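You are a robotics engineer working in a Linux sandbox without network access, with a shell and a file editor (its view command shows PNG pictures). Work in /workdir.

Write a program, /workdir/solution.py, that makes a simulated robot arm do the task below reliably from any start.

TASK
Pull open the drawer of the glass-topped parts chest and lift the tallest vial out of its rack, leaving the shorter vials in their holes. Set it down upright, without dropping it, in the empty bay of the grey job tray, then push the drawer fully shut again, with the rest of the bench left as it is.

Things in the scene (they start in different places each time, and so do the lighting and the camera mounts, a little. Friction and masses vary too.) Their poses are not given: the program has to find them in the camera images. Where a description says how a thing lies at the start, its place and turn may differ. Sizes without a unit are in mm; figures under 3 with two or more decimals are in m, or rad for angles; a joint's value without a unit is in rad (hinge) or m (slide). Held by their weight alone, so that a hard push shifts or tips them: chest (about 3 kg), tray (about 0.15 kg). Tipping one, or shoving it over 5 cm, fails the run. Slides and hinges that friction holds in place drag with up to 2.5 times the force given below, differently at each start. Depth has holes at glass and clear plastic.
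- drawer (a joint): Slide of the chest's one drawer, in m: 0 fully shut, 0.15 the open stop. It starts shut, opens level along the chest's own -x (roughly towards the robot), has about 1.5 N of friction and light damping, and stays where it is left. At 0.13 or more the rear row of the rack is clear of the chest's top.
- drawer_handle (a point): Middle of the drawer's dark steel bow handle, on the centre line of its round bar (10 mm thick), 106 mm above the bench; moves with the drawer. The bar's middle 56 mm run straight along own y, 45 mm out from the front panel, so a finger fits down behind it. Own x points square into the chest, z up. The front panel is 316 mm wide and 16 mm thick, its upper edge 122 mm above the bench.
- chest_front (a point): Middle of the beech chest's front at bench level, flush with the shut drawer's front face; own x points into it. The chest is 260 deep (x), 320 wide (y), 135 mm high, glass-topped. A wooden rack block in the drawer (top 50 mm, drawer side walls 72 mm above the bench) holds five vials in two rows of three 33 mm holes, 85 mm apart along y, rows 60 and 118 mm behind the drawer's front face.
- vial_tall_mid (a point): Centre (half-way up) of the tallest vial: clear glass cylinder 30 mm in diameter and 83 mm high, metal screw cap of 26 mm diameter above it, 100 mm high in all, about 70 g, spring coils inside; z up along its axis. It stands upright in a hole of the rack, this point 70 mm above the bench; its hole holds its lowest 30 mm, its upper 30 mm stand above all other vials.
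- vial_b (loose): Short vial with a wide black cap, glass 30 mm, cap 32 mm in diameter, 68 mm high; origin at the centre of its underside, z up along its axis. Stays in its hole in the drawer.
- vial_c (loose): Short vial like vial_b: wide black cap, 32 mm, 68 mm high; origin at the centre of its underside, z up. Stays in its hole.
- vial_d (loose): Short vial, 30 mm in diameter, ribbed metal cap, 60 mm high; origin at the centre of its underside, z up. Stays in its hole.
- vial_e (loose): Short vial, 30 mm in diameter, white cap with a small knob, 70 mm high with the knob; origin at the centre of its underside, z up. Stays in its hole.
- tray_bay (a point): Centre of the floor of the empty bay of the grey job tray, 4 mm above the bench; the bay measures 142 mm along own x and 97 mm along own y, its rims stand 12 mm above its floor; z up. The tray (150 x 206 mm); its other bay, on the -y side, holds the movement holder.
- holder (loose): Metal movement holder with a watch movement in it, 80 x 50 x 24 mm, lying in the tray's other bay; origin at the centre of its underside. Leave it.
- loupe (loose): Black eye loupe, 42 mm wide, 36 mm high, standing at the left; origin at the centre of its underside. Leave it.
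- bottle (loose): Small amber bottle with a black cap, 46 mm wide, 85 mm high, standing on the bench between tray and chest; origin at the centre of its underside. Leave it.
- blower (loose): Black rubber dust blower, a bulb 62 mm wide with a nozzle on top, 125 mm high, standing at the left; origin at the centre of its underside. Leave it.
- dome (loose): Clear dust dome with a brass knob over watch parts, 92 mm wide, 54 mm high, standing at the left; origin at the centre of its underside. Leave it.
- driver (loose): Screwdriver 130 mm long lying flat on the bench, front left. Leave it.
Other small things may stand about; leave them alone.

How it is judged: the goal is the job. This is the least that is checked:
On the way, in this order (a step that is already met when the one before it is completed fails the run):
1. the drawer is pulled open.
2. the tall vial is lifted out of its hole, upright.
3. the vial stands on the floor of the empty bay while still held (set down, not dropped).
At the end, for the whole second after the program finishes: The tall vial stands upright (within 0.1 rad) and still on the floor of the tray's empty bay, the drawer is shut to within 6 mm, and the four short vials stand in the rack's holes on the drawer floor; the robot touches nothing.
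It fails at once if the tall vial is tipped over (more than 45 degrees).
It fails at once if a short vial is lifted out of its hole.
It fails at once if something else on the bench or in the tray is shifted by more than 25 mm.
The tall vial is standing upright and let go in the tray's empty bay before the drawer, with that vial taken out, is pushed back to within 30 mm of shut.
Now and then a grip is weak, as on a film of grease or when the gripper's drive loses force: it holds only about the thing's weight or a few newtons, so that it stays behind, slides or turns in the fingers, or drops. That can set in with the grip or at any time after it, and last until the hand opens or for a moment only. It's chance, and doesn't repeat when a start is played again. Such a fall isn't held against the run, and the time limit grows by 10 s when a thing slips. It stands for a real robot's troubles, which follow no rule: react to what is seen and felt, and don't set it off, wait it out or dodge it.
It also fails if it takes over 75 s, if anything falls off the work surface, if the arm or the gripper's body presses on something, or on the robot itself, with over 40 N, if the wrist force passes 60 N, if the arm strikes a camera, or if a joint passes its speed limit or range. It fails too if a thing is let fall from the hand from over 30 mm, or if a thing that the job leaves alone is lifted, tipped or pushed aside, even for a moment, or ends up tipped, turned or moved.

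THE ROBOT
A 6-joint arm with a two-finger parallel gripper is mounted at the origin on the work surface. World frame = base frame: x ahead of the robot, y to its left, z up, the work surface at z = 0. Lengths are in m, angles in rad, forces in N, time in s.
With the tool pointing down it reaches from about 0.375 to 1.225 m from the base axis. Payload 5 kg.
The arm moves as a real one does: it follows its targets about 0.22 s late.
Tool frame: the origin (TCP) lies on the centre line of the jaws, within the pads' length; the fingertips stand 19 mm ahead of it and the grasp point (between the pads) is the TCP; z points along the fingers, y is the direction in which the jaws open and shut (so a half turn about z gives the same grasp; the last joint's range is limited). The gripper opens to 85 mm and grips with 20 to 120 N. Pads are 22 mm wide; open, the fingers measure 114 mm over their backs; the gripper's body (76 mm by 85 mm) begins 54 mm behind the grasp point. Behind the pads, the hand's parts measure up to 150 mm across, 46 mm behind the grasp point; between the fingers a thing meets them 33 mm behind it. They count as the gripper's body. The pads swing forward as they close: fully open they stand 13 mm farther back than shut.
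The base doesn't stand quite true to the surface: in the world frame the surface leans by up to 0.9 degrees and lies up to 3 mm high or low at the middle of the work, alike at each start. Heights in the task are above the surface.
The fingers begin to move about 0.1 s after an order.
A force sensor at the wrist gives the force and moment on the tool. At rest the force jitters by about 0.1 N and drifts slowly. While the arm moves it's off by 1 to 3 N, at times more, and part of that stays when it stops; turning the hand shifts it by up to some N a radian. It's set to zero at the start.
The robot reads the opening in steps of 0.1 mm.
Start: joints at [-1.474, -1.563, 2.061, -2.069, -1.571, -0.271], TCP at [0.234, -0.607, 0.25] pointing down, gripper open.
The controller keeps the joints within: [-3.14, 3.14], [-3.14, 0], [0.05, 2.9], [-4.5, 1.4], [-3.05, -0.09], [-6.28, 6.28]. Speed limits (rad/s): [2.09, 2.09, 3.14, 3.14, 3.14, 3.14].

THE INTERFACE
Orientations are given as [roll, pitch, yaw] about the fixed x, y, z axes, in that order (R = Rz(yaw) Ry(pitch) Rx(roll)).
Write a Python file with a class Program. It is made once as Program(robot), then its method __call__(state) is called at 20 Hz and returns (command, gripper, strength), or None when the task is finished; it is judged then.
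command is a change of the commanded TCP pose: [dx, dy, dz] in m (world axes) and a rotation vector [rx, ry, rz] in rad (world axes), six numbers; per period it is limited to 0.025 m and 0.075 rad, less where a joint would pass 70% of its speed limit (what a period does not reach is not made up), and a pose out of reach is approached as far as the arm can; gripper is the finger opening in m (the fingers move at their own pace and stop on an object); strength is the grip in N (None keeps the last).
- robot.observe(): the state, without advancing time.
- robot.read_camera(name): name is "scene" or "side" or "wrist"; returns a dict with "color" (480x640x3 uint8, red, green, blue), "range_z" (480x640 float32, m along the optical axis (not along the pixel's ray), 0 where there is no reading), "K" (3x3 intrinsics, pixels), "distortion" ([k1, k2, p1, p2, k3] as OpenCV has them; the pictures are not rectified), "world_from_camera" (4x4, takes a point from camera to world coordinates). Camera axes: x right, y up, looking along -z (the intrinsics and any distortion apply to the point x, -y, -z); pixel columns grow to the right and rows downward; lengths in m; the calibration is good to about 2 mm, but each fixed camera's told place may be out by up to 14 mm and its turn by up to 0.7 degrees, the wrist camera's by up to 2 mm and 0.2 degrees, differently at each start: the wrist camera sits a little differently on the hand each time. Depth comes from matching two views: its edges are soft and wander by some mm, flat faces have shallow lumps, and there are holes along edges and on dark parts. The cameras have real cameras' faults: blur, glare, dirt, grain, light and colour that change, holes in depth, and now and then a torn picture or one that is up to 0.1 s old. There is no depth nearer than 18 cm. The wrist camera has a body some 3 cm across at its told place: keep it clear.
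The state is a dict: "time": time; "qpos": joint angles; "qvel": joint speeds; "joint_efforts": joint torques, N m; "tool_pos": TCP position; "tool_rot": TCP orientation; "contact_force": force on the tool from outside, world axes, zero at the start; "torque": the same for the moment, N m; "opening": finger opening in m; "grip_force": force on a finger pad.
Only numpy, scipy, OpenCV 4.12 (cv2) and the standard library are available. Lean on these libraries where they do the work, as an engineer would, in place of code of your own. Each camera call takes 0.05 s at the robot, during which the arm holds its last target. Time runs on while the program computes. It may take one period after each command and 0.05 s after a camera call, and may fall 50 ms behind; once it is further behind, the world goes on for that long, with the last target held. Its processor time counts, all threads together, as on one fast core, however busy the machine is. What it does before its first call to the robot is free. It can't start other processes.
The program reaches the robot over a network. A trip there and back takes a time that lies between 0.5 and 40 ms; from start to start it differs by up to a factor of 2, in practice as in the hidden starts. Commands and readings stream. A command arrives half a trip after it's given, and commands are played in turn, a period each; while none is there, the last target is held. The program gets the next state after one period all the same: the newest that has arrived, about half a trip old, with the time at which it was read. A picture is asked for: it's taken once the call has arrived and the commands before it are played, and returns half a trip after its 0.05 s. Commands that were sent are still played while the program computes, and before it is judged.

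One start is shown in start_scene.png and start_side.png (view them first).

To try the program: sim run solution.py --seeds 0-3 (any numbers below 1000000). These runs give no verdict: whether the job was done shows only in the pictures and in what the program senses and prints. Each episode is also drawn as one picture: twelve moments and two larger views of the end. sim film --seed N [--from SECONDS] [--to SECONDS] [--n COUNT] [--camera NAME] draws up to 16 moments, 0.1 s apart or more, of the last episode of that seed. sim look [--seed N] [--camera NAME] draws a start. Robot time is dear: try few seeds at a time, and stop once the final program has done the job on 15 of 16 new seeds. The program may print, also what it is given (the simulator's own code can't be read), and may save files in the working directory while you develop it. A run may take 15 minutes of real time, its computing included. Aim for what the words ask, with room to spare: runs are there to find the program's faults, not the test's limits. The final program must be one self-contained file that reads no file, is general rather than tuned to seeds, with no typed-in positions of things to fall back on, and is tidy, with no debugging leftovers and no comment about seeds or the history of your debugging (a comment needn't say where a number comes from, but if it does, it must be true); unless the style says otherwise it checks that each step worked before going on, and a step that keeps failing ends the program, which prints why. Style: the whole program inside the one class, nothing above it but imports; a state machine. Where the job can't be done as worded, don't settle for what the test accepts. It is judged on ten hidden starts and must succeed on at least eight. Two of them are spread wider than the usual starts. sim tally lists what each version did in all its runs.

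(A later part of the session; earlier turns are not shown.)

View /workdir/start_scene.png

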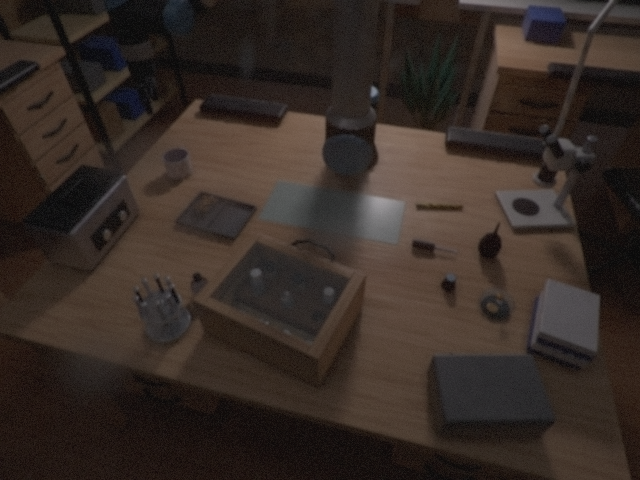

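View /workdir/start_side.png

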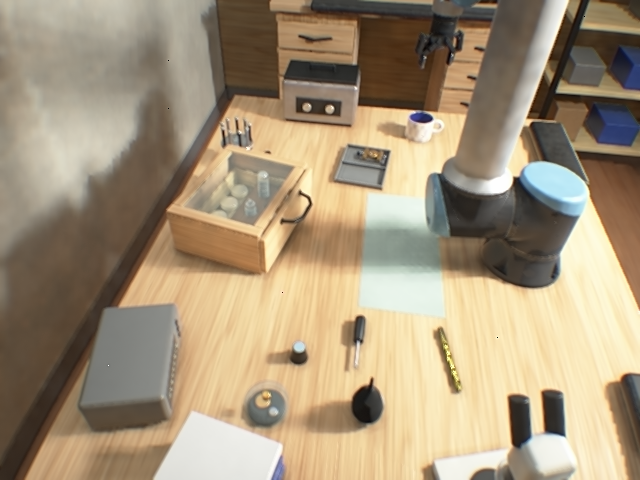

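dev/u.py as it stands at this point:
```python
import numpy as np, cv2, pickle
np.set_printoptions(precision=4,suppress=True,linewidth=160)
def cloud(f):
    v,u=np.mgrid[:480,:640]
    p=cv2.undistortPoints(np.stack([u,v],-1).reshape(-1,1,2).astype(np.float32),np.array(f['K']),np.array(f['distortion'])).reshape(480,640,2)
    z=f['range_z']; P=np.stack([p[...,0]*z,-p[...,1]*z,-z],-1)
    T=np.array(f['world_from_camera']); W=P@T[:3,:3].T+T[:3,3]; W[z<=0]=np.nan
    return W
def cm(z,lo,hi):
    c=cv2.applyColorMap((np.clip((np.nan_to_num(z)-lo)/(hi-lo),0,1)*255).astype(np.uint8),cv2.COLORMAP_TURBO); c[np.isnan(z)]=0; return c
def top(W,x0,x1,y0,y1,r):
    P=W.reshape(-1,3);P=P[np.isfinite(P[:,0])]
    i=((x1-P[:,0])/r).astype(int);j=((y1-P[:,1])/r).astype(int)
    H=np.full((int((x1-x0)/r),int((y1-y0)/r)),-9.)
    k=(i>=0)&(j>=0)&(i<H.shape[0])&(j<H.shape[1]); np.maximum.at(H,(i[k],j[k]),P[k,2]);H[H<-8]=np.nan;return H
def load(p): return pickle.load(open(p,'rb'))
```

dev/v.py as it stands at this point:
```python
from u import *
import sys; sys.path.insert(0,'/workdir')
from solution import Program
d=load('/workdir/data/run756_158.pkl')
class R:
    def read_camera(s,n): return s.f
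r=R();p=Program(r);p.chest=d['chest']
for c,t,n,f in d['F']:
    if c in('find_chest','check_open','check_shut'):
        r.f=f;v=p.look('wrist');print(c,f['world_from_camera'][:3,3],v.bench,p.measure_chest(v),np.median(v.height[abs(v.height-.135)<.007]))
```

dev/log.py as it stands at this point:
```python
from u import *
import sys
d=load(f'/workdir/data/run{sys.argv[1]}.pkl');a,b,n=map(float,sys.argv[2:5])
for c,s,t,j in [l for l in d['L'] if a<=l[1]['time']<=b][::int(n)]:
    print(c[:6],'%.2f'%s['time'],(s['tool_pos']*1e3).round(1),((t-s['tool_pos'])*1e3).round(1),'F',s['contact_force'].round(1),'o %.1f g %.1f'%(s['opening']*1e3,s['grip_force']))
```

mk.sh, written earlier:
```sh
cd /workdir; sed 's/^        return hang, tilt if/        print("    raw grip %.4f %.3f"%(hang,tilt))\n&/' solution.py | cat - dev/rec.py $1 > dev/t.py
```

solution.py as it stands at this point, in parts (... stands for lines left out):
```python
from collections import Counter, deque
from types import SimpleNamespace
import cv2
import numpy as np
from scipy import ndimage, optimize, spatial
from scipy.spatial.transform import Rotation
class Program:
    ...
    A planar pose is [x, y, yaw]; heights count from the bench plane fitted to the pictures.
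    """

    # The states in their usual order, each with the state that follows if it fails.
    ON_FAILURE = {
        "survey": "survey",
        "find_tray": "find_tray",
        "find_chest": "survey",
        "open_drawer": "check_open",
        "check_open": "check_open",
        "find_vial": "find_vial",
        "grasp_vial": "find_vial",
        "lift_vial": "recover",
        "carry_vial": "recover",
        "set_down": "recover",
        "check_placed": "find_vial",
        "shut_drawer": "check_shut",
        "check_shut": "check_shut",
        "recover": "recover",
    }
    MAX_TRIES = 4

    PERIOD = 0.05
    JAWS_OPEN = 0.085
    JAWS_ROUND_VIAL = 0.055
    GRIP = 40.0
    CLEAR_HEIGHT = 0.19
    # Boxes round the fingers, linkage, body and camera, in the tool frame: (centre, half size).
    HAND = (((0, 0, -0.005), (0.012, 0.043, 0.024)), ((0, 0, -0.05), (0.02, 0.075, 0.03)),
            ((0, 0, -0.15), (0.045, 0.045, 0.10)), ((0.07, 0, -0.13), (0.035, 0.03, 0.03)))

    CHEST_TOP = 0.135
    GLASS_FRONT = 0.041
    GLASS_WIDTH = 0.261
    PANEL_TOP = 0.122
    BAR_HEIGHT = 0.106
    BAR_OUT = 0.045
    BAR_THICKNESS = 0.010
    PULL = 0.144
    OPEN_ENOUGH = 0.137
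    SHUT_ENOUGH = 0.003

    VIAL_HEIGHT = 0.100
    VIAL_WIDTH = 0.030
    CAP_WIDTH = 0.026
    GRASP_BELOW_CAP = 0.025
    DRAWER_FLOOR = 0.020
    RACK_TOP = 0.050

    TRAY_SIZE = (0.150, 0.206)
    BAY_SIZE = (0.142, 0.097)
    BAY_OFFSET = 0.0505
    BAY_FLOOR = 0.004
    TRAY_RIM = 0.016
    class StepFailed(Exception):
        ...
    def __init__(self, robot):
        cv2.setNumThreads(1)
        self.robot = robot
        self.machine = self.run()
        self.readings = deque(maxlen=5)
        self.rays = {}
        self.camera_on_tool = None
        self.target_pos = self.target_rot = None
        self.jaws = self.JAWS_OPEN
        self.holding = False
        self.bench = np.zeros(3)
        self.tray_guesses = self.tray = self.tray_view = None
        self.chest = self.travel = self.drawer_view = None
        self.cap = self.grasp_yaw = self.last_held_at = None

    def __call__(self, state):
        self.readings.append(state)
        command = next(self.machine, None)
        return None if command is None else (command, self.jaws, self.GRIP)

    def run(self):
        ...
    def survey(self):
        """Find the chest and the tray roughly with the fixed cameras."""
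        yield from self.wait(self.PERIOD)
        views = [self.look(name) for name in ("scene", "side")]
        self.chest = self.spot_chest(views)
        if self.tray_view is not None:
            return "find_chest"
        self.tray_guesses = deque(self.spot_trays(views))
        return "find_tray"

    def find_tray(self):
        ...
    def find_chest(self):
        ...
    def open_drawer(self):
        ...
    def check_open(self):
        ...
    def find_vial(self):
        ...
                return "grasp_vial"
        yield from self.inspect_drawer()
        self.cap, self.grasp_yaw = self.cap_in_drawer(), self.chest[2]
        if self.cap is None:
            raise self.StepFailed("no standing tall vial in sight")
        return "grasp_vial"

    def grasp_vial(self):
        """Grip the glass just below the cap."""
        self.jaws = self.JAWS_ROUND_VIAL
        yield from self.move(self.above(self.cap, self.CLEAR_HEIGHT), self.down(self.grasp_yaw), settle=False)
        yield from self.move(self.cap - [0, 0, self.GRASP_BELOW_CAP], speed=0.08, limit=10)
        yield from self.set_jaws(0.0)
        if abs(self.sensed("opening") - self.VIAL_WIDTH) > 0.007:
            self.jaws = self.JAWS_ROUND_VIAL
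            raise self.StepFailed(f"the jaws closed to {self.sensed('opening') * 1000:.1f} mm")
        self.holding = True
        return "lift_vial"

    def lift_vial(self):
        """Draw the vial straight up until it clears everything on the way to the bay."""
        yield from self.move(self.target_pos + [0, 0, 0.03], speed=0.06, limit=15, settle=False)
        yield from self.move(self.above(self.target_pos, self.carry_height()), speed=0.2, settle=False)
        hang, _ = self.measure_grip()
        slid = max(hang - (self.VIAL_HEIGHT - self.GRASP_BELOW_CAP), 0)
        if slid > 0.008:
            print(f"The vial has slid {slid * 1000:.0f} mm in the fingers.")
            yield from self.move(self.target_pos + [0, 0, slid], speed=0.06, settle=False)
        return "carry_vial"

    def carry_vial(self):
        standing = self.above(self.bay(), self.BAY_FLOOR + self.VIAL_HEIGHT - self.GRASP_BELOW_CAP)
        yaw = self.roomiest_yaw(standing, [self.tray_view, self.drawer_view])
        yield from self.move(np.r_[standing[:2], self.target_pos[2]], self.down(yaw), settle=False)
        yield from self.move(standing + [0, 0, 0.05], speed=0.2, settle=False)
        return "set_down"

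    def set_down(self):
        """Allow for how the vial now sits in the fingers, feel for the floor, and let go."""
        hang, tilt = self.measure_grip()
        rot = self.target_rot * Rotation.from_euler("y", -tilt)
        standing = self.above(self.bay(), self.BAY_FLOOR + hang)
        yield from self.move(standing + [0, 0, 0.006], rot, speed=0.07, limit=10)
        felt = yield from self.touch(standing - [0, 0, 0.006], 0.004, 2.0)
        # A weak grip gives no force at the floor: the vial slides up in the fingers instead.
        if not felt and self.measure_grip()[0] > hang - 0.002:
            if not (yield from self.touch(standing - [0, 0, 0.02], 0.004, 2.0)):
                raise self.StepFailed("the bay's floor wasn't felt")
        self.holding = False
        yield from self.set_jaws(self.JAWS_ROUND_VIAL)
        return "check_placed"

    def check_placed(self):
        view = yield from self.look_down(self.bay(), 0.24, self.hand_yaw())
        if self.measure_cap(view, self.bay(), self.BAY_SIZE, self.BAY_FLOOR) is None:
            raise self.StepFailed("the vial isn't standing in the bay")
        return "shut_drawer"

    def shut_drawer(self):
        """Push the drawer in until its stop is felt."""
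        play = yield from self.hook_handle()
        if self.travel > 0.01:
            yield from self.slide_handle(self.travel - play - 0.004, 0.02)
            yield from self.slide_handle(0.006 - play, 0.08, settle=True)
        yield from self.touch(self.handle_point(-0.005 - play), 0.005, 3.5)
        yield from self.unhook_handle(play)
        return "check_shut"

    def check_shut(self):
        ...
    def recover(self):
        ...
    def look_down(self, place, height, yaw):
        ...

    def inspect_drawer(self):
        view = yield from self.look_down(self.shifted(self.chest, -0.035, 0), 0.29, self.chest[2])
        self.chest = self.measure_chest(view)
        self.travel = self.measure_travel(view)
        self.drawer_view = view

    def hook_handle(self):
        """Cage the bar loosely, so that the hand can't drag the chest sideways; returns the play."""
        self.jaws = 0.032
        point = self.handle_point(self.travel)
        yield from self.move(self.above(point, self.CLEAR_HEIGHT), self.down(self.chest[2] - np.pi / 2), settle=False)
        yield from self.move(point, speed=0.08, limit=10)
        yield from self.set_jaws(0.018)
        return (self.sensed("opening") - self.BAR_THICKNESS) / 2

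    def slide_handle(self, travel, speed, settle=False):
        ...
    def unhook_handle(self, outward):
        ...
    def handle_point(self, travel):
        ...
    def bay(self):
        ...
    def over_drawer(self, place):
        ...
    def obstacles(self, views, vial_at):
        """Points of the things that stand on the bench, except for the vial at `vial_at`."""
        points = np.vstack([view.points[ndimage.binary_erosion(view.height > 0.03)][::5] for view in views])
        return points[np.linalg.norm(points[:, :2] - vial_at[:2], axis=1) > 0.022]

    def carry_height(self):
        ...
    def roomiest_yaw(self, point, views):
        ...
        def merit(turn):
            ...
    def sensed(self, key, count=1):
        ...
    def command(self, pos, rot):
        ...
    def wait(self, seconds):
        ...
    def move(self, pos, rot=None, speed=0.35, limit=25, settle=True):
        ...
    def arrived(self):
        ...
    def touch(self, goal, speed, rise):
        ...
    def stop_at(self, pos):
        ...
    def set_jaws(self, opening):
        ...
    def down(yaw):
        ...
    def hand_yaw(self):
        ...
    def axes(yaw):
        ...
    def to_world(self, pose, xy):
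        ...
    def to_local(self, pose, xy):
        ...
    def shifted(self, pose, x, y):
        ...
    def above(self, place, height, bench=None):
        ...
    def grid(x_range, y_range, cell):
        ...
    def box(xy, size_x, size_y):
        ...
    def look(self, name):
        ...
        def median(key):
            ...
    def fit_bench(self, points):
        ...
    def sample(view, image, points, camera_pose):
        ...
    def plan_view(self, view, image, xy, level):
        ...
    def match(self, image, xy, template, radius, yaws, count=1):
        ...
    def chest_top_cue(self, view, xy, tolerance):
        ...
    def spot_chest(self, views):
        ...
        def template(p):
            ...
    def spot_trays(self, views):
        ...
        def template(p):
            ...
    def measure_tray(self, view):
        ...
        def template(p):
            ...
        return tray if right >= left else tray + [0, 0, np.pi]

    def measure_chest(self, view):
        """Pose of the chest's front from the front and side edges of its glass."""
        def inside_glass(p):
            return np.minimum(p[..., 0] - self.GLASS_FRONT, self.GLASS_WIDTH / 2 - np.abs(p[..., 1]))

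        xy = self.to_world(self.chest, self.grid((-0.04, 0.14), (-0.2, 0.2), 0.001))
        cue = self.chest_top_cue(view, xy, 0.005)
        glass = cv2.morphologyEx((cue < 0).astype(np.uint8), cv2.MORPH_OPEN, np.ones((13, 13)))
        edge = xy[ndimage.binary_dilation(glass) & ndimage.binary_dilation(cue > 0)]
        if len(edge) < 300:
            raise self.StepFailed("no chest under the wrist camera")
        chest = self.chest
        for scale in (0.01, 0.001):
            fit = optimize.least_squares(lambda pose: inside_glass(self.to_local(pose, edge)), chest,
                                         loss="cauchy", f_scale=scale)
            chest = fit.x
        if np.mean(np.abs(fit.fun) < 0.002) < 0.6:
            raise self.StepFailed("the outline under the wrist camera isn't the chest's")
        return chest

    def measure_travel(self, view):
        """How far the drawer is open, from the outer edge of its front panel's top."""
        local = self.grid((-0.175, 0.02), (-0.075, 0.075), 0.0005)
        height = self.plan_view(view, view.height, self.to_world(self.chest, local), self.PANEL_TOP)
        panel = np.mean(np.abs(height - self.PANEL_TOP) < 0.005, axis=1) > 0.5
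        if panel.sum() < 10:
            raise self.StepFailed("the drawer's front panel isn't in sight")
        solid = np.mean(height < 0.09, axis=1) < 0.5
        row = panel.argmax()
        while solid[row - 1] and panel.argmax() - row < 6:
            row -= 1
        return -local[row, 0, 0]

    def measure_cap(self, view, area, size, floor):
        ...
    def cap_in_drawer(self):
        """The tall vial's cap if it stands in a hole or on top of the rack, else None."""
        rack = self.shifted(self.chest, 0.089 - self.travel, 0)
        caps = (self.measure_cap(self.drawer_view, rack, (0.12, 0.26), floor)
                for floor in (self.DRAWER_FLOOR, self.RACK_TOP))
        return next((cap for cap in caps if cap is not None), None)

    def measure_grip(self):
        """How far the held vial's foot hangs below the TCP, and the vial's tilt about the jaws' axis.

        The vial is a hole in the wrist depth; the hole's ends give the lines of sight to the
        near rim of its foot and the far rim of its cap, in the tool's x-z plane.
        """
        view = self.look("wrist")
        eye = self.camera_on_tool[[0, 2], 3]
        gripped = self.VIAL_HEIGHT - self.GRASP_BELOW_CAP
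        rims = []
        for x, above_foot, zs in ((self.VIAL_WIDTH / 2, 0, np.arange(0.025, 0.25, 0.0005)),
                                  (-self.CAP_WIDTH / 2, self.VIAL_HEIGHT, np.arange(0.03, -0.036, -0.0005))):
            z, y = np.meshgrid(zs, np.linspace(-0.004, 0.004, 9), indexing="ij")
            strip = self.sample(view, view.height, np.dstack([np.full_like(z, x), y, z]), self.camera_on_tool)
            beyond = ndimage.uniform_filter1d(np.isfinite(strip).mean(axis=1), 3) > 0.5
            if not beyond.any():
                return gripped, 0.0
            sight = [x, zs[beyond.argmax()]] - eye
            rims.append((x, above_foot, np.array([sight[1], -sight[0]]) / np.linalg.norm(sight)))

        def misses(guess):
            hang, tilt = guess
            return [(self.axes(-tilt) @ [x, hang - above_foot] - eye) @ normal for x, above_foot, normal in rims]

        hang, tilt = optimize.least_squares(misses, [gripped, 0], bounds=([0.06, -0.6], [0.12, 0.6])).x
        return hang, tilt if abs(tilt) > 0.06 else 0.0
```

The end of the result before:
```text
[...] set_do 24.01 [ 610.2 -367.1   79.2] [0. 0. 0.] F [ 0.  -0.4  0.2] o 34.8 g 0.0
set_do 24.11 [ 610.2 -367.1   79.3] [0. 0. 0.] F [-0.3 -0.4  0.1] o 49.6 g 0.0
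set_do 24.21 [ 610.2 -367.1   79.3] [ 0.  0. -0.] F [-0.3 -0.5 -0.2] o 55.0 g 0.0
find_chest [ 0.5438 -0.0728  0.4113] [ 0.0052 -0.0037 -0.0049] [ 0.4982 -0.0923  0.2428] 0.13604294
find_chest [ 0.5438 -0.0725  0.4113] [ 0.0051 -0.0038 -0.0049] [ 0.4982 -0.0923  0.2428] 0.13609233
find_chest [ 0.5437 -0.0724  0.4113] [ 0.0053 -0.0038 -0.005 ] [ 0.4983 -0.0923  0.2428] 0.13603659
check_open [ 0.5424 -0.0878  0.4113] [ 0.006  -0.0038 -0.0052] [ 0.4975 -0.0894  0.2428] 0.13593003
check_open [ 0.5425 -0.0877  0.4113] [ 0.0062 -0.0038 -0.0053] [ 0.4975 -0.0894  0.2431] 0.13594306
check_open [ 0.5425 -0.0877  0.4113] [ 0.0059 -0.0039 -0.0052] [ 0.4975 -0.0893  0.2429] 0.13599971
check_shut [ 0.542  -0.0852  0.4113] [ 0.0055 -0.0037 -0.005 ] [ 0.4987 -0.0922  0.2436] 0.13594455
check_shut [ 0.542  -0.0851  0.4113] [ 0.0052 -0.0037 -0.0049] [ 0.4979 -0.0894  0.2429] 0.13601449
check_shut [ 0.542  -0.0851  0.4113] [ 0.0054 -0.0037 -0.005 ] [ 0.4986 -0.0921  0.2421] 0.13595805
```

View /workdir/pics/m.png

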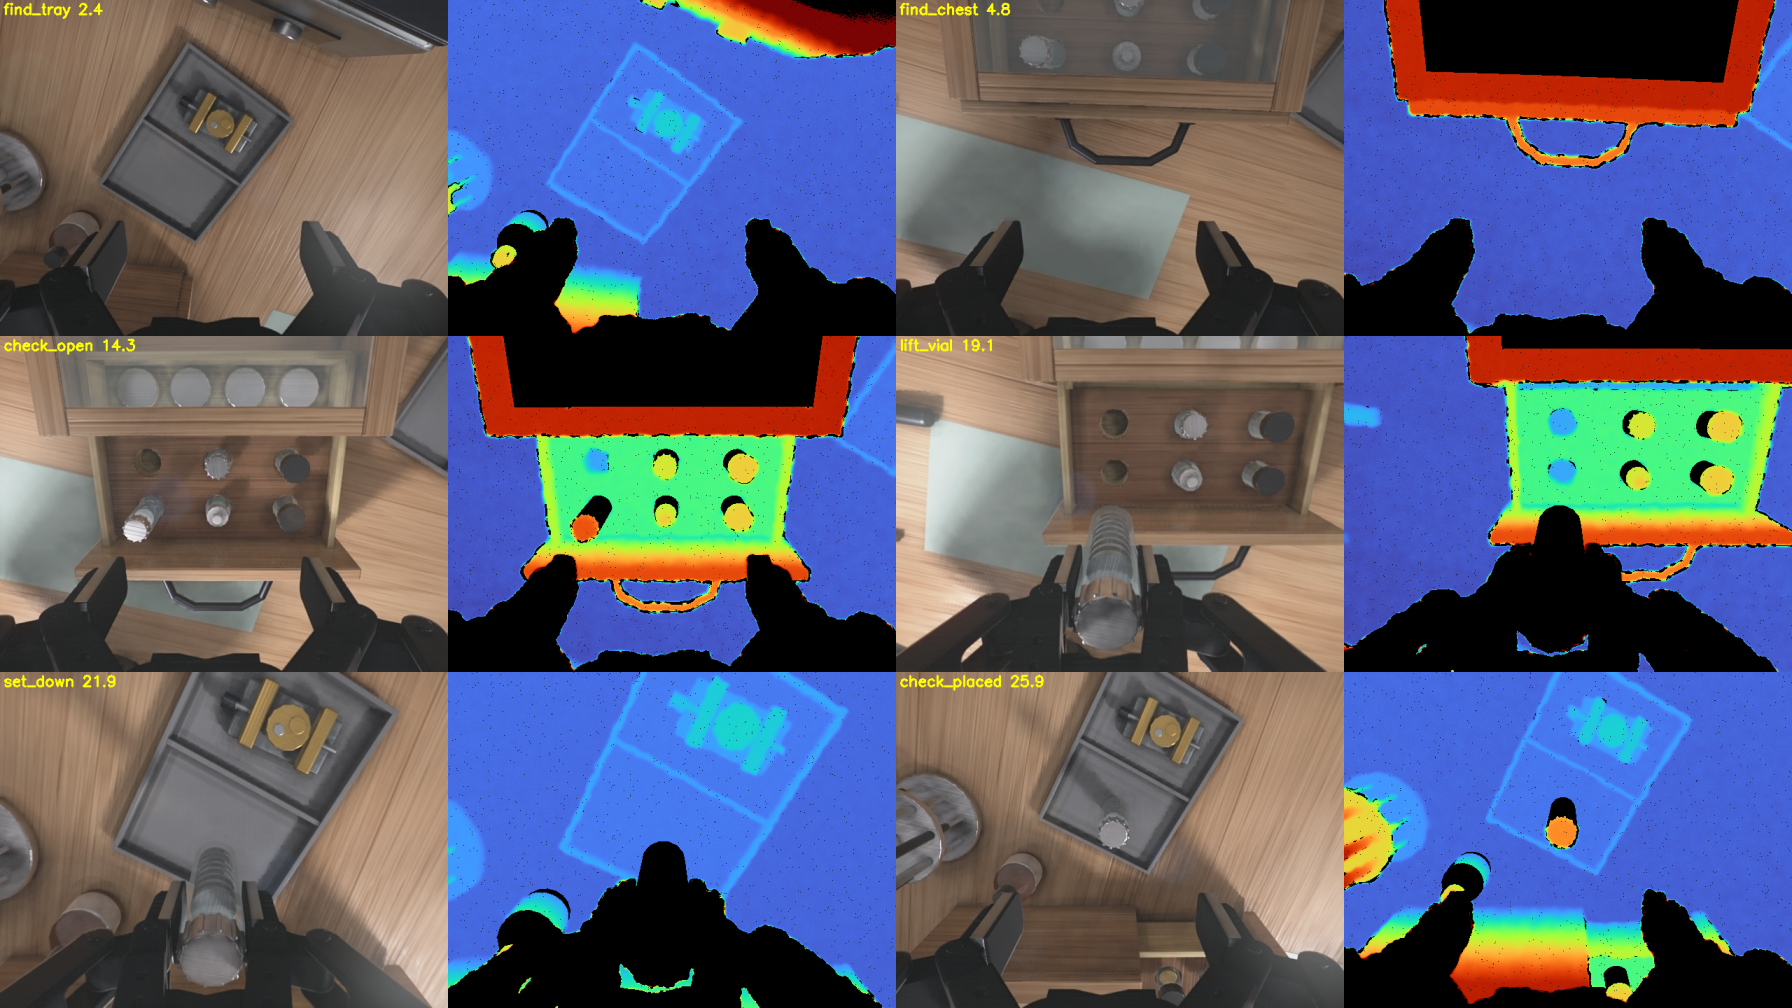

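```bash
cd /workdir; cat > dev/ed.py <<'E'
class Ed:
    def __init__(e): e.s=open('/workdir/solution.py').read()
    def between(e,a,b,new):
        i=e.s.index(a);j=e.s.index(b,i) if b else len(e.s);e.s=e.s[:i]+new+e.s[j:]
    def rep(e,a,b):
        assert e.s.count(a)==1,(e.s.count(a),a)
        e.s=e.s.replace(a,b)
    def save(e): open('/workdir/solution.py','w').write(e.s)
E
cat > dev/p2.py <<'E'
from ed import Ed
e=Ed()
e.between('        def inside_glass(p):','        xy = self.to_world(self.chest, self.grid((-0.04','''        def inside_glass(guess):
            x, y = self.to_local(guess, edge).T
            return np.minimum(x - self.GLASS_FRONT, guess[3] / 2 - np.abs(y))

''')
e.between('        chest = self.chest\n','    def measure_travel','''        guess = np.r_[self.chest, self.GLASS_WIDTH]
        for scale in (0.01, 0.001):
            fit = optimize.least_squares(inside_glass, guess, loss="cauchy", f_scale=scale)
            guess = fit.x
        if np.mean(np.abs(fit.fun) < 0.002) < 0.6 or abs(guess[3] - self.GLASS_WIDTH) > 0.012:
            raise self.StepFailed("the outline under the wrist camera isn't the chest's")
        return guess[:3]

''')
e.rep('GLASS_WIDTH = 0.261','GLASS_WIDTH = 0.260')
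e.between('    def measure_grip',None,'''    def measure_grip(self):
        """How far the held vial's foot hangs below the TCP, and the vial's tilt about the jaws' axis.

        The vial is a hole in the wrist depth. The hole's two ends give lines of sight, in the
        tool's x-z plane, to the near rim of the foot and the far rim of the cap.
        """
        view = self.look("wrist")
        eye = self.camera_on_tool[[0, 2], 3]
        foot = (self.VIAL_WIDTH / 2, 0, np.arange(0.025, 0.25, 0.0005))
        cap = (-self.CAP_WIDTH / 2 - self.CAP_BLUR, self.VIAL_HEIGHT, np.arange(0.03, -0.036, -0.0005))
        rims = []
        for x, above_foot, zs in (foot, cap):
            z, y = np.meshgrid(zs, np.linspace(-0.004, 0.004, 9), indexing="ij")
            strip = self.sample(view, view.height, np.dstack([np.full_like(z, x), y, z]), self.camera_on_tool)
            beyond = ndimage.uniform_filter1d(np.isfinite(strip).mean(axis=1), 3) > 0.5
            if beyond.any():
                sight = [x, zs[beyond.argmax()]] - eye
                rims.append((x, above_foot, np.array([sight[1], -sight[0]]) / np.linalg.norm(sight)))

        def misses(guess):
            hang, tilt = guess
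            seen = [(self.axes(-tilt) @ [x, hang - above_foot] - eye) @ normal for x, above_foot, normal in rims]
            unchanged = [0.005 * (hang - self.HANG), 0.003 * tilt]  # decides when a rim is hidden
            return seen + unchanged

        hang, tilt = optimize.least_squares(misses, [self.HANG, 0], bounds=([0.06, -0.6], [0.12, 0.6]), gtol=1e-14).x
        return hang, tilt if abs(tilt) > 0.06 else 0.0
''')
e.rep('''    GRASP_BELOW_CAP = 0.025
''','''    CAP_BLUR = 0.002  # the held cap's outline in depth is this much too large
    GRASP_BELOW_CAP = 0.025
    HANG = VIAL_HEIGHT - GRASP_BELOW_CAP
''')
e.s=e.s.replace('(self.VIAL_HEIGHT - self.GRASP_BELOW_CAP)','self.HANG').replace('self.VIAL_HEIGHT - self.GRASP_BELOW_CAP','self.HANG')
e.rep('''        points = np.vstack([view.points[ndimage.binary_erosion(view.height > 0.03)][::5] for view in views])
''','''        top = self.to_world(self.chest, self.grid((0.02, 0.261), (-0.16, 0.161), 0.01)).reshape(-1, 2)
        seen = [view.points[ndimage.binary_erosion(view.height > 0.03)][::5] for view in views]
        points = np.vstack(seen + [np.c_[top, np.full(len(top), self.CHEST_TOP)]])
''')
e.save()
E
python3 dev/p2.py
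cat > dev/v.py <<'E'
from u import *
import sys,glob; sys.path.insert(0,'/workdir')
from scipy.spatial.transform import Rotation as Ro
src=open('/workdir/solution.py').read().replace('tilt if abs(tilt) > 0.06 else 0.0','tilt').replace('return guess[:3]','return guess');exec(src)
class R:
    def read_camera(s,n): return s.f.pop(0)
for fn in sorted(glob.glob('/workdir/data/run*.pkl')):
    d=load(fn);r=R();p=Program(r);p.chest=d['chest'];print(fn)
    for i in range(0,len(d['F']),3):
        c,t,n,f=d['F'][i+2];r.f=[x[3] for x in d['F'][i:i+3]]
        if c=='find_tray':
            l=[l for l in d['L'] if l[1]['time']<t][-1];T=np.eye(4);T[:3]=np.c_[Ro.from_euler('xyz',l[1]['tool_rot']).as_matrix(),l[2]];p.camera_on_tool=np.linalg.solve(T,f['world_from_camera']);print('  cam',p.camera_on_tool[:3,3])
        if c in('find_chest','check_open','check_shut'): print('  ',c,p.measure_chest(p.look('wrist')))
        if c in('lift_vial','set_down'): print('  ',c,np.array(p.measure_grip()))
E
python3 dev/v.py
```

```text
/workdir/data/run109_084.pkl
  cam [ 0.0792  0.0066 -0.1237]
   find_chest [ 0.4845  0.0704 -0.0428  0.2604]
   check_open [ 0.4845  0.0702 -0.043   0.2607]
   set_down [ 0.0741 -0.0317]
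   check_shut [ 0.4848  0.0701 -0.0423  0.261 ]
/workdir/data/run728_046.pkl
  cam [ 0.0793  0.0068 -0.1238]
   find_chest [ 0.589   0.0146 -0.5532  0.2614]
   check_open [ 0.5889  0.0145 -0.5532  0.2612]
   lift_vial [ 0.0734 -0.0439]
   set_down [ 0.0739 -0.0436]
   check_shut [ 0.5891  0.0144 -0.5537  0.2613]
/workdir/data/run756_158.pkl
  cam [ 0.0793  0.0068 -0.1238]
   find_chest [ 0.4978 -0.0906  0.2429  0.2645]
   check_open [ 0.4979 -0.0907  0.2429  0.2648]
   lift_vial [ 0.0705 -0.0311]
   set_down [ 0.071  -0.0333]
   check_shut [ 0.4982 -0.0907  0.2429  0.265 ]
/workdir/data/run764_055.pkl
  cam [ 0.0793  0.0068 -0.1238]
   find_chest [ 0.5304 -0.0139  0.3399  0.2603]
   check_open [ 0.5305 -0.014   0.34    0.2599]
   lift_vial [ 0.073  -0.0394]
   set_down [ 0.0739 -0.0436]
   check_shut [ 0.531  -0.0143  0.342   0.261 ]
```

```bash
cd /workdir; cat > dev/p3.py <<'E'
from ed import Ed
e=Ed()
e.rep("    CAP_BLUR = 0.002  # the held cap's outline in depth is this much too large\n","    FOOT_OUTLINE = 0.012  # radii of the held vial as its outline in the wrist depth shows them\n    CAP_OUTLINE = 0.0155\n")
e.rep('(self.VIAL_WIDTH / 2, 0, np','(self.FOOT_OUTLINE, 0, np')
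e.rep('-self.CAP_WIDTH / 2 - self.CAP_BLUR','-self.CAP_OUTLINE')
e.rep('self.BAY_FLOOR + hang)','self.BAY_FLOOR + max(hang, self.HANG))')
e.save()
E
python3 dev/p3.py; python3 dev/v.py | grep -E 'lift|set_d'; rm data/run*; sh dev/mk.sh; sim run dev/t.py --seeds 1-5,7 | grep -v -E 'measure_grip|drawn'
```

```text
   set_down [0.0751 0.0068]
   lift_vial [ 0.0744 -0.0046]
   set_down [ 0.0749 -0.0068]
   lift_vial [0.0716 0.0095]
   set_down [0.0721 0.0071]
   lift_vial [ 0.074  -0.0023]
   set_down [ 0.0749 -0.0068]
seed 1: ran (38.8 s, 0.68 s of it while the program computed)
  peaks (forces smoothed over 0.04 s; joint_speed as a share of its limit): {'wrist_N': 11.64, 'joint_speed': 0.4}
  printed:
       find_tray measure_tray [ 0.422  -0.358   0.2793]
       find_chest measure_chest [ 0.5383 -0.0305  0.0501]
       find_chest measure_travel 0.001
       check_open measure_chest [ 0.538  -0.0304  0.048 ]
       check_open measure_travel 0.142
       check_open measure_cap [ 0.4609 -0.118   0.1213]
        raw grip 0.0745 0.005
       carry_vial roomiest_yaw -0.9992
        raw grip 0.0750 0.002
       check_placed measure_cap [ 0.4073 -0.3099  0.1062]
       check_shut measure_chest [ 0.5385 -0.0304  0.048 ]
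       check_shut measure_travel 0.001
    Done: the vial stands in the tray and the drawer is shut.
    saved 793_853 survey@0.0 find_tray@0.1 find_chest@2.2 open_drawer@4.4 check_open@11.4 grasp_vial@14.0 lift_vial@17.0 carry_vial@18.6 set_down@20.7 check_placed@24.5 shut_drawer@26.1 check_shut@34.6
seed 2: ran (39.45 s, 0.78 s of it while the program computed)
  peaks (forces smoothed over 0.04 s; joint_speed as a share of its limit): {'wrist_N': 20.14, 'joint_speed': 0.4}
  printed:
       find_tray measure_tray [ 0.384  -0.376  -0.2443]
       find_chest measure_chest [ 0.509  -0.0309 -0.1413]
       find_chest measure_travel 0.0005
       check_open measure_chest [ 0.509  -0.0314 -0.1399]
       check_open measure_travel 0.143
       check_open measure_cap [ 0.4158 -0.102   0.1212]
        raw grip 0.0760 0.004
       carry_vial roomiest_yaw -1.1871
        raw grip 0.0765 0.002
       check_placed measure_cap [ 0.3936 -0.3284  0.1062]
       check_shut measure_chest [ 0.5091 -0.0311 -0.1408]
       check_shut measure_travel 0.001
    Done: the vial stands in the tray and the drawer is shut.
    saved 897_171 survey@0.0 find_tray@0.1 find_chest@2.2 open_drawer@4.4 check_open@11.4 grasp_vial@14.1 lift_vial@17.1 carry_vial@18.7 set_down@20.8 check_placed@24.9 shut_drawer@26.5 check_shut@35.3
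seed 3: ran (40.19 s, 0.76 s of it while the program computed)
  peaks (forces smoothed over 0.04 s; joint_speed as a share of its limit): {'wrist_N': 14.98, 'joint_speed': 0.4}
  printed:
       find_tray measure_tray [ 0.554  -0.336  -0.2443]
       find_chest measure_chest [ 0.5145  0.1185 -0.1127]
       find_chest measure_travel 0.0005
       check_open measure_chest [ 0.5146  0.1184 -0.114 ]
       check_open measure_travel 0.1425
       check_open measure_cap [0.4917 0.1206 0.1212]
        raw grip 0.0750 0.005
       carry_vial roomiest_yaw -1.1612
        raw grip 0.0751 0.007
       check_placed measure_cap [ 0.5652 -0.2872  0.1073]
       check_shut measure_chest [ 0.5151  0.1183 -0.114 ]
       check_shut measure_travel 0.0005
    Done: the vial stands in the tray and the drawer is shut.
    saved 915_035 survey@0.0 find_tray@0.1 find_chest@2.6 open_drawer@5.1 check_open@12.0 grasp_vial@14.6 lift_vial@17.6 carry_vial@19.2 set_down@21.7 check_placed@25.5 shut_drawer@27.1 check_shut@36.0
seed 4: ran (40.24 s, 0.69 s of it while the program computed)
  peaks (forces smoothed over 0.04 s; joint_speed as a share of its limit): {'wrist_N': 14.18, 'joint_speed': 0.4}
  printed:
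       find_tray measure_tray [ 0.422  -0.348  -0.1745]
       find_chest measure_chest [0.5013 0.1088 0.1141]
       find_chest measure_travel 0.0005
       check_open measure_chest [0.5013 0.1083 0.1152]
       check_open measure_travel 0.1435
       check_open measure_cap [0.4778 0.106  0.1177]
        raw grip 0.0756 0.009
       carry_vial roomiest_yaw -2.1538
        raw grip 0.0756 0.009
       check_placed measure_cap [ 0.4296 -0.2987  0.1037]
       check_shut measure_chest [0.5017 0.1087 0.1151]
       check_shut measure_travel 0.0005
    Done: the vial stands in the tray and the drawer is shut.
    saved 882_261 survey@0.0 find_tray@0.1 find_chest@2.3 open_drawer@4.8 check_open@11.8 grasp_vial@14.4 lift_vial@17.4 carry_vial@18.9 set_down@21.9 check_placed@25.8 shut_drawer@27.4 check_shut@36.1
seed 5: ran (38.63 s, 0.63 s of it while the program computed)
  peaks (forces smoothed over 0.04 s; joint_speed as a share of its limit): {'wrist_N': 15.51, 'joint_speed': 0.41}
  printed:
       find_tray measure_tray [ 0.426  -0.31    0.1047]
       find_chest measure_chest [ 0.5918  0.0175 -0.0404]
       find_chest measure_travel 0.001
       check_open measure_chest [ 0.5917  0.017  -0.0392]
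       check_open measure_travel 0.142
       check_open measure_cap [ 0.5089 -0.0629  0.1194]
        raw grip 0.0763 0.001
       carry_vial roomiest_yaw -1.0864
        raw grip 0.0763 0.001
       check_placed measure_cap [ 0.419  -0.2615  0.1041]
       check_shut measure_chest [ 0.592   0.0174 -0.0399]
       check_shut measure_travel 0.001
    Done: the vial stands in the tray and the drawer is shut.
    saved 830_973 survey@0.0 find_tray@0.1 find_chest@2.3 open_drawer@4.5 check_open@11.5 grasp_vial@14.2 lift_vial@17.1 carry_vial@18.6 set_down@20.7 check_placed@24.8 shut_drawer@26.4 check_shut@34.4
seed 7: ran (40.7 s, 0.61 s of it while the program computed)
  peaks (forces smoothed over 0.04 s; joint_speed as a share of its limit): {'wrist_N': 13.32, 'joint_speed': 0.44}
  printed:
       find_tray measure_tray [ 0.458 -0.448  0.   ]
       find_chest measure_chest [ 0.5162  0.1073 -0.2854]
       find_chest measure_travel 0.001
       check_open measure_chest [ 0.516   0.1067 -0.2838]
       check_open measure_travel 0.1425
       check_open measure_cap [0.4694 0.0337 0.1209]
        raw grip 0.0766 0.009
       carry_vial roomiest_yaw -1.6801
        raw grip 0.0766 0.011
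       check_placed measure_cap [ 0.456  -0.3985  0.107 ]
       check_shut measure_chest [ 0.5165  0.1066 -0.2839]
       check_shut measure_travel 0.001
    Done: the vial stands in the tray and the drawer is shut.
    saved 651_938 survey@0.0 find_tray@0.1 find_chest@2.1 open_drawer@4.9 check_open@11.8 grasp_vial@14.5 lift_vial@17.5 carry_vial@19.0 set_down@21.5 check_placed@25.7 shut_drawer@27.3 check_shut@36.5
6 run
```

```bash
cd /workdir; cat > dev/pk.py <<'E'
from u import *
import glob,itertools
for fn in sorted(glob.glob('/workdir/data/run*.pkl')):
    d=load(fn);o=[]
    for c,g in itertools.groupby(d['L'],lambda l:l[0]):
        g=list(g);F=np.array([l[1]['contact_force'] for l in g]);m=np.linalg.norm(F-np.median(F,0),axis=1)
        if c in('open_drawer','grasp_vial','lift_vial','set_down','shut_drawer'):o.append('%s %.0f@%.1f'%(c,m.max(),g[m.argmax()][1]['time']))
    G=[l[1]['grip_force'] for l in d['L'] if l[0] in('lift_vial','carry_vial')]
    print(fn[-11:],o,'grip %.0f-%.0f'%(min(G),max(G)))
E
python3 dev/pk.py;  python3 dev/log.py 897_171 23.9 24.8 1
```

```text
651_938.pkl ['open_drawer 5@5.5', 'grasp_vial 4@17.4', 'lift_vial 4@17.5', 'set_down 9@25.0', 'shut_drawer 14@35.8'] grip 40-41
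793_853.pkl ['open_drawer 6@4.9', 'grasp_vial 4@16.9', 'lift_vial 4@17.1', 'set_down 9@23.9', 'shut_drawer 10@33.9'] grip 41-41
830_973.pkl ['open_drawer 5@9.7', 'grasp_vial 6@17.0', 'lift_vial 5@17.1', 'set_down 13@24.1', 'shut_drawer 15@33.7'] grip 40-41
882_261.pkl ['open_drawer 5@10.8', 'grasp_vial 5@17.2', 'lift_vial 5@17.4', 'set_down 10@25.2', 'shut_drawer 13@35.3'] grip 39-40
897_171.pkl ['open_drawer 5@9.2', 'grasp_vial 5@17.0', 'lift_vial 4@17.2', 'set_down 9@24.3', 'shut_drawer 20@34.6'] grip 40-41
915_035.pkl ['open_drawer 7@10.0', 'grasp_vial 5@17.6', 'lift_vial 5@17.6', 'set_down 10@24.8', 'shut_drawer 14@35.3'] grip 40-40
set_do 23.93 [ 396.2 -326.9   82.4] [ 0.  -0.1 -1. ] F [-0.3 -0.3 -0.5] o 28.8 g 40.3
set_do 23.98 [ 396.2 -327.    82.2] [ 0. -0. -1.] F [-0.2 -0.3 -0.4] o 28.8 g 40.3
set_do 24.02 [ 396.2 -327.    81.9] [ 0. -0. -1.] F [-0.4 -0.1 -0.5] o 28.8 g 40.3
set_do 24.07 [ 396.2 -327.    81.8] [ 0. -0. -1.] F [ 0.  -0.2 -0.5] o 28.8 g 40.3
set_do 24.12 [ 396.2 -327.    81.6] [ 0. -0. -1.] F [ 0.4  0.1 -0.2] o 28.8 g 40.3
set_do 24.18 [ 396.2 -327.    81.4] [0. 0. 0.] F [0.1 0.2 1.9] o 28.8 g 40.5
set_do 24.23 [ 396.3 -327.1   81.3] [-0.1  0.1  0.1] F [-1.1  0.3  6.1] o 28.8 g 40.9
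set_do 24.27 [ 396.3 -327.2   81.3] [-0.1  0.2  0.1] F [-1.7  0.8  8.3] o 28.8 g 41.2
set_do 24.32 [ 396.3 -327.3   81.3] [-0.1  0.3  0.1] F [-1.6  1.1  6.2] o 28.8 g 41.1
set_do 24.38 [ 396.3 -327.2   81.3] [-0.1  0.2  0. ] F [-0.8  0.6  3.9] o 28.8 g 40.9
set_do 24.43 [ 396.3 -327.1   81.4] [-0.1  0.1  0. ] F [-0.7  0.4  2.7] o 28.8 g 40.8
set_do 24.48 [ 396.2 -327.1   81.4] [-0.   0.1  0. ] F [-0.3  0.2  1.8] o 28.8 g 40.6
set_do 24.52 [ 396.2 -327.1   81.4] [-0.   0.1 -0. ] F [-0.3  0.1  1.1] o 28.8 g 40.6
set_do 24.57 [ 396.2 -327.    81.4] [-0.  0.  0.] F [0.  0.1 0.9] o 28.8 g 40.5
set_do 24.62 [ 396.2 -327.    81.4] [ 0.  0. -0.] F [0.1 0.2 0.9] o 28.8 g 40.5
set_do 24.68 [ 396.2 -327.    81.4] [ 0. -0.  0.] F [ 0.  -0.2  0.5] o 34.7 g 0.0
set_do 24.73 [ 396.2 -327.    81.4] [-0. -0. -0.] F [0.  0.  0.4] o 42.0 g 0.0
set_do 24.77 [ 396.2 -327.    81.4] [ 0.  0. -0.] F [0.1 0.  0.5] o 49.5 g 0.0
```

```bash
cd /workdir; cat > dev/p4.py <<'E'
from ed import Ed
e=Ed()
e.rep("    GRIP = 40.0\n","    LIGHT_GRIP = 25.0\n    FIRM_GRIP = 60.0\n")
e.rep("(command, self.jaws, self.GRIP)","(command, self.jaws, self.grip)")
e.rep("        self.holding = False\n        self.bench","        self.grip = self.LIGHT_GRIP\n        self.holding = False\n        self.bench")
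e.between('    def grasp_vial','    def carry_vial','''    def grasp_vial(self):
        """Grip the glass just below the cap."""
        self.jaws, self.grip = self.JAWS_ROUND_VIAL, self.LIGHT_GRIP
        yield from self.move(self.above(self.cap, self.CLEAR_HEIGHT), self.down(self.grasp_yaw), settle=False)
        yield from self.move(self.cap - [0, 0, self.GRASP_BELOW_CAP], speed=0.08, limit=10)
        yield from self.set_jaws(0.0)
        opening, force = self.sensed("opening"), self.sensed("grip_force")
        if abs(opening - self.VIAL_WIDTH) > 0.007 or force < self.grip / 2:
            yield from self.set_jaws(self.JAWS_ROUND_VIAL)
            raise self.StepFailed(f"the jaws closed to {opening * 1000:.1f} mm with {force:.0f} N")
        self.holding = True
        return "lift_vial"

    def lift_vial(self):
        """Draw the vial straight up until it clears everything on the way to the bay."""
        top = self.above(self.target_pos, self.carry_height())
        yield from self.move(self.target_pos + [0, 0, 0.03], speed=0.06, limit=15, settle=False)
        yield from self.move(top, speed=0.2, settle=False)
        hang, _ = self.check_grip()
        if self.grip == self.FIRM_GRIP:
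            yield from self.move(top + [0, 0, hang - self.HANG], speed=0.06, settle=False)
        return "carry_vial"

''')
e.between('    def set_down','    def check_placed','''    def set_down(self):
        """Allow for how the vial now sits in the fingers, feel for the floor, and let go."""
        hang, tilt = self.check_grip()
        rot = self.target_rot * Rotation.from_euler("y", -tilt)
        standing = self.above(self.bay(), self.BAY_FLOOR + max(hang, self.HANG))
        margin = 0.014 if self.grip == self.FIRM_GRIP else 0.006
        yield from self.move(standing + [0, 0, margin], rot, speed=0.07, limit=10)
        felt = yield from self.touch(standing - [0, 0, 0.006], 0.004, 2.0)
        # A weak grip passes on no force from the floor: the vial is seen to slide up instead.
        if not felt and self.measure_grip()[0] > hang - 0.003:
            if not (yield from self.touch(standing - [0, 0, 0.02], 0.004, 2.0)):
                raise self.StepFailed("the bay's floor wasn't felt")
        self.holding = False
        yield from self.set_jaws(self.JAWS_ROUND_VIAL)
        return "check_placed"

''')
e.between('        if self.travel > 0.01:','        yield from self.unhook_handle(play)','''        rise = 6.0  # more than the slide's friction
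        if self.travel > 0.01:
            yield from self.slide_handle(self.travel - play - 0.004, 0.02)
            yield from self.slide_handle(0.005 - play, 0.08, settle=True)
            rise = 3.0  # the hand already bears the friction
        yield from self.touch(self.handle_point(-0.005 - play), 0.003, rise)
''')
e.rep('''    def hook_handle(self):''','''    def check_grip(self):
        """Measure the vial's hang and tilt in the fingers, and squeeze harder if it has moved."""
        hang, tilt = self.measure_grip()
        if hang - self.HANG > 0.005 or tilt:
            print(f"The vial has slid {(hang - self.HANG) * 1000:.0f} mm and turned {tilt:.2f} rad in the fingers.")
            self.grip = self.FIRM_GRIP
        return hang, tilt

    def hook_handle(self):''')
e.save()
E
python3 dev/p4.py; rm data/run*
cat > dev/f1.py <<'E'

# faults: short first pull; vial left behind on first lift; held by the cap only on the second
_P=Program
class Program(_P):
    def __call__(s,st):
        n=lambda k:sum(r.startswith(k) for r in s.R)
        s.PULL=0.10 if n('check_open')==0 else 0.144
        r=super().__call__(st)
        if r and s.cur=='lift_vial':
            z=st['tool_pos'][2]-(s.cap[2]-.025)
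            if n('lift_vial')==1 and z<.05: return r[0],.034,r[2]
            if n('lift_vial')==2 and z<.022: return r[0],.034,r[2]
        return r
E
cat > dev/f2.py <<'E'

# faults: slid ~15 mm on first lift; let fall ~8 mm above the bay; first shut stops short
_P=Program
class Program(_P):
    t0=None
    def touch(s,goal,speed,rise):
        if s.cur=='shut_drawer' and rise<4: return True
        return (yield from super().touch(goal,speed,rise))
    def __call__(s,st):
        n=lambda k:sum(r.startswith(k) for r in s.R)
        if s.t0 and .25<st['time']-s.t0<.4: st=dict(st,opening=0.0)
        r=super().__call__(st)
        if r and s.cur=='lift_vial' and n('lift_vial')==1 and st['tool_pos'][2]-(s.cap[2]-.025)<.006: return r[0],.034,r[2]
        if r and s.cur=='set_down' and n('set_down')==1 and (s.t0 or st['tool_pos'][2]<.104):
            s.t0=s.t0 or st['time']; return r[0],.036,r[2]
        return r
E
cat > dev/f3.py <<'E'

# fault: vial turned 0.17 rad in the fingers
_P=Program
class Program(_P):
    def down(s,yaw):
        return _P.down(yaw)*Rotation.from_euler('y',0.17 if s.cur=='grasp_vial' else 0)
E
for x in "1 1" "2 3" "3 4"; do set -- $x; sh dev/mk.sh dev/f$1.py; cp dev/t.py dev/fault$1.py; sim run dev/fault$1.py --seeds $2 | grep -v -E 'measure_grip|roomiest'; done; python3 dev/pk.py
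```

```text
seed 1: stopped at 54.13 s: the program stopped with an error, or used up its computing time (54.13 s, 0.64 s of it while the program computed)
  peaks (forces smoothed over 0.04 s; joint_speed as a share of its limit): {'wrist_N': 12.53, 'joint_speed': 0.4}
  printed:
    Traceback (most recent call last):
      File "/workdir/dev/fault1.py", line 692, in __call__
        r=super().__call__(st)
      File "/workdir/dev/fault1.py", line 683, in __call__
        pickle.dump(dict(L=s.L,F=s.F,chest=s.chest,tray=s.tray,bench=s.bench),open(f'/workdir/data/run{k}.pkl','wb')); print('saved',k,' '.join(s.R))
        ~~~~~~~~~~~^^^^^^^^^^^^^^^^^^^^^^^^^^^^^^^^^^^^^^^^^^^^^^^^^^^^^^^^^^^^^^^^^^^^^^^^^^^^^^^^^^^^^^^^^^^^^^^^^^
    OSError: [Errno 27] File too large
       find_tray measure_tray [ 0.422  -0.358   0.2793]
       find_chest measure_chest [ 0.5383 -0.0305  0.05  ]
       find_chest measure_travel 0.0005
       check_open measure_chest [ 0.5381 -0.0304  0.0484]
       check_open measure_travel 0.0995
    The drawer is only 99 mm open.
       check_open measure_chest [ 0.5381 -0.0305  0.0497]
       check_open measure_travel 0.143
       check_open measure_cap [ 0.4606 -0.1178  0.1212]
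    26.2 s: lift_vial failed: the vial slipped out of the fingers
       find_vial measure_chest [ 0.5381 -0.0302  0.0456]
       find_vial measure_travel 0.143
       find_vial measure_cap [ 0.4607 -0.1167  0.1214]
        raw grip 0.1029 0.003
    The vial has slid 28 mm and turned 0.00 rad in the fingers.
        raw grip 0.1040 0.000
    The vial has slid 29 mm and turned 0.00 rad in the fingers.
       check_placed measure_cap [ 0.4058 -0.3107  0.1062]
       check_shut measure_chest [ 0.5383 -0.03    0.0446]
       check_shut measure_travel 0.001
    Done: the vial stands in the tray and the drawer is shut.
seed 1 drawn, picture: /workdir/pics/film_22_1.png
1 run
seed 3: stopped at 58.43 s: the program stopped with an error, or used up its computing time (58.43 s, 0.62 s of it while the program computed)
  peaks (forces smoothed over 0.04 s; joint_speed as a share of its limit): {'wrist_N': 16.13, 'joint_speed': 0.4}
  printed:
    Traceback (most recent call last):
      File "/workdir/dev/fault2.py", line 696, in __call__
        r=super().__call__(st)
      File "/workdir/dev/fault2.py", line 683, in __call__
        pickle.dump(dict(L=s.L,F=s.F,chest=s.chest,tray=s.tray,bench=s.bench),open(f'/workdir/data/run{k}.pkl','wb')); print('saved',k,' '.join(s.R))
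        ~~~~~~~~~~~^^^^^^^^^^^^^^^^^^^^^^^^^^^^^^^^^^^^^^^^^^^^^^^^^^^^^^^^^^^^^^^^^^^^^^^^^^^^^^^^^^^^^^^^^^^^^^^^^^
    OSError: [Errno 27] File too large
       find_tray measure_tray [ 0.554  -0.336  -0.2443]
       find_chest measure_chest [ 0.5145  0.1185 -0.1127]
       find_chest measure_travel 0.0005
       check_open measure_chest [ 0.5146  0.1185 -0.114 ]
       check_open measure_travel 0.1425
       check_open measure_cap [0.4917 0.1207 0.1212]
        raw grip 0.0885 0.004
    The vial has slid 13 mm and turned 0.00 rad in the fingers.
        raw grip 0.0890 0.002
    The vial has slid 14 mm and turned 0.00 rad in the fingers.
    25.3 s: set_down failed: the vial slipped out of the fingers
       find_vial measure_cap [ 0.5661 -0.2871  0.1072]
        raw grip 0.0755 0.004
        raw grip 0.0791 0.011
       check_placed measure_cap [ 0.5656 -0.2878  0.1073]
       check_shut measure_chest [ 0.5146  0.1184 -0.1138]
       check_shut measure_travel 0.0055
    The drawer is still 5 mm open.
       check_shut measure_chest [ 0.5149  0.1184 -0.1144]
       check_shut measure_travel 0.0005
    Done: the vial stands in the tray and the drawer is shut.
seed 3 drawn, picture: /workdir/pics/film_23_3.png
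1 run
seed 4: ran (42.43 s, 0.68 s of it while the program computed)
  peaks (forces smoothed over 0.04 s; joint_speed as a share of its limit): {'wrist_N': 14.79, 'joint_speed': 0.4}
  printed:
       find_tray measure_tray [ 0.422  -0.348  -0.1745]
       find_chest measure_chest [0.5013 0.1088 0.114 ]
       find_chest measure_travel -0.0
       check_open measure_chest [0.5013 0.1083 0.1153]
       check_open measure_travel 0.1435
       check_open measure_cap [0.4779 0.1059 0.1177]
        raw grip 0.0770 -0.160
    The vial has slid 2 mm and turned -0.16 rad in the fingers.
        raw grip 0.0759 -0.157
    The vial has slid 1 mm and turned -0.16 rad in the fingers.
       check_placed measure_cap [ 0.4298 -0.2978  0.1034]
       check_shut measure_chest [0.5014 0.1088 0.1142]
       check_shut measure_travel -0.0
    Done: the vial stands in the tray and the drawer is shut.
    saved 882_261 survey@0.0 find_tray@0.1 find_chest@2.2 open_drawer@4.7 check_open@11.7 grasp_vial@14.3 lift_vial@17.4 carry_vial@19.2 set_down@21.5 check_placed@27.5 shut_drawer@29.1 check_shut@38.2
seed 4 drawn, picture: /workdir/pics/film_24_4.png
1 run
Traceback (most recent call last):
  File "/workdir/dev/pk.py", line 4, in <module>
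    d=load(fn);o=[]
  File "/workdir/dev/u.py", line 16, in load
    def load(p): return pickle.load(open(p,'rb'))
                        ~~~~~~~~~~~^^^^^^^^^^^^^^
_pickle.UnpicklingError: pickle data was truncated
```

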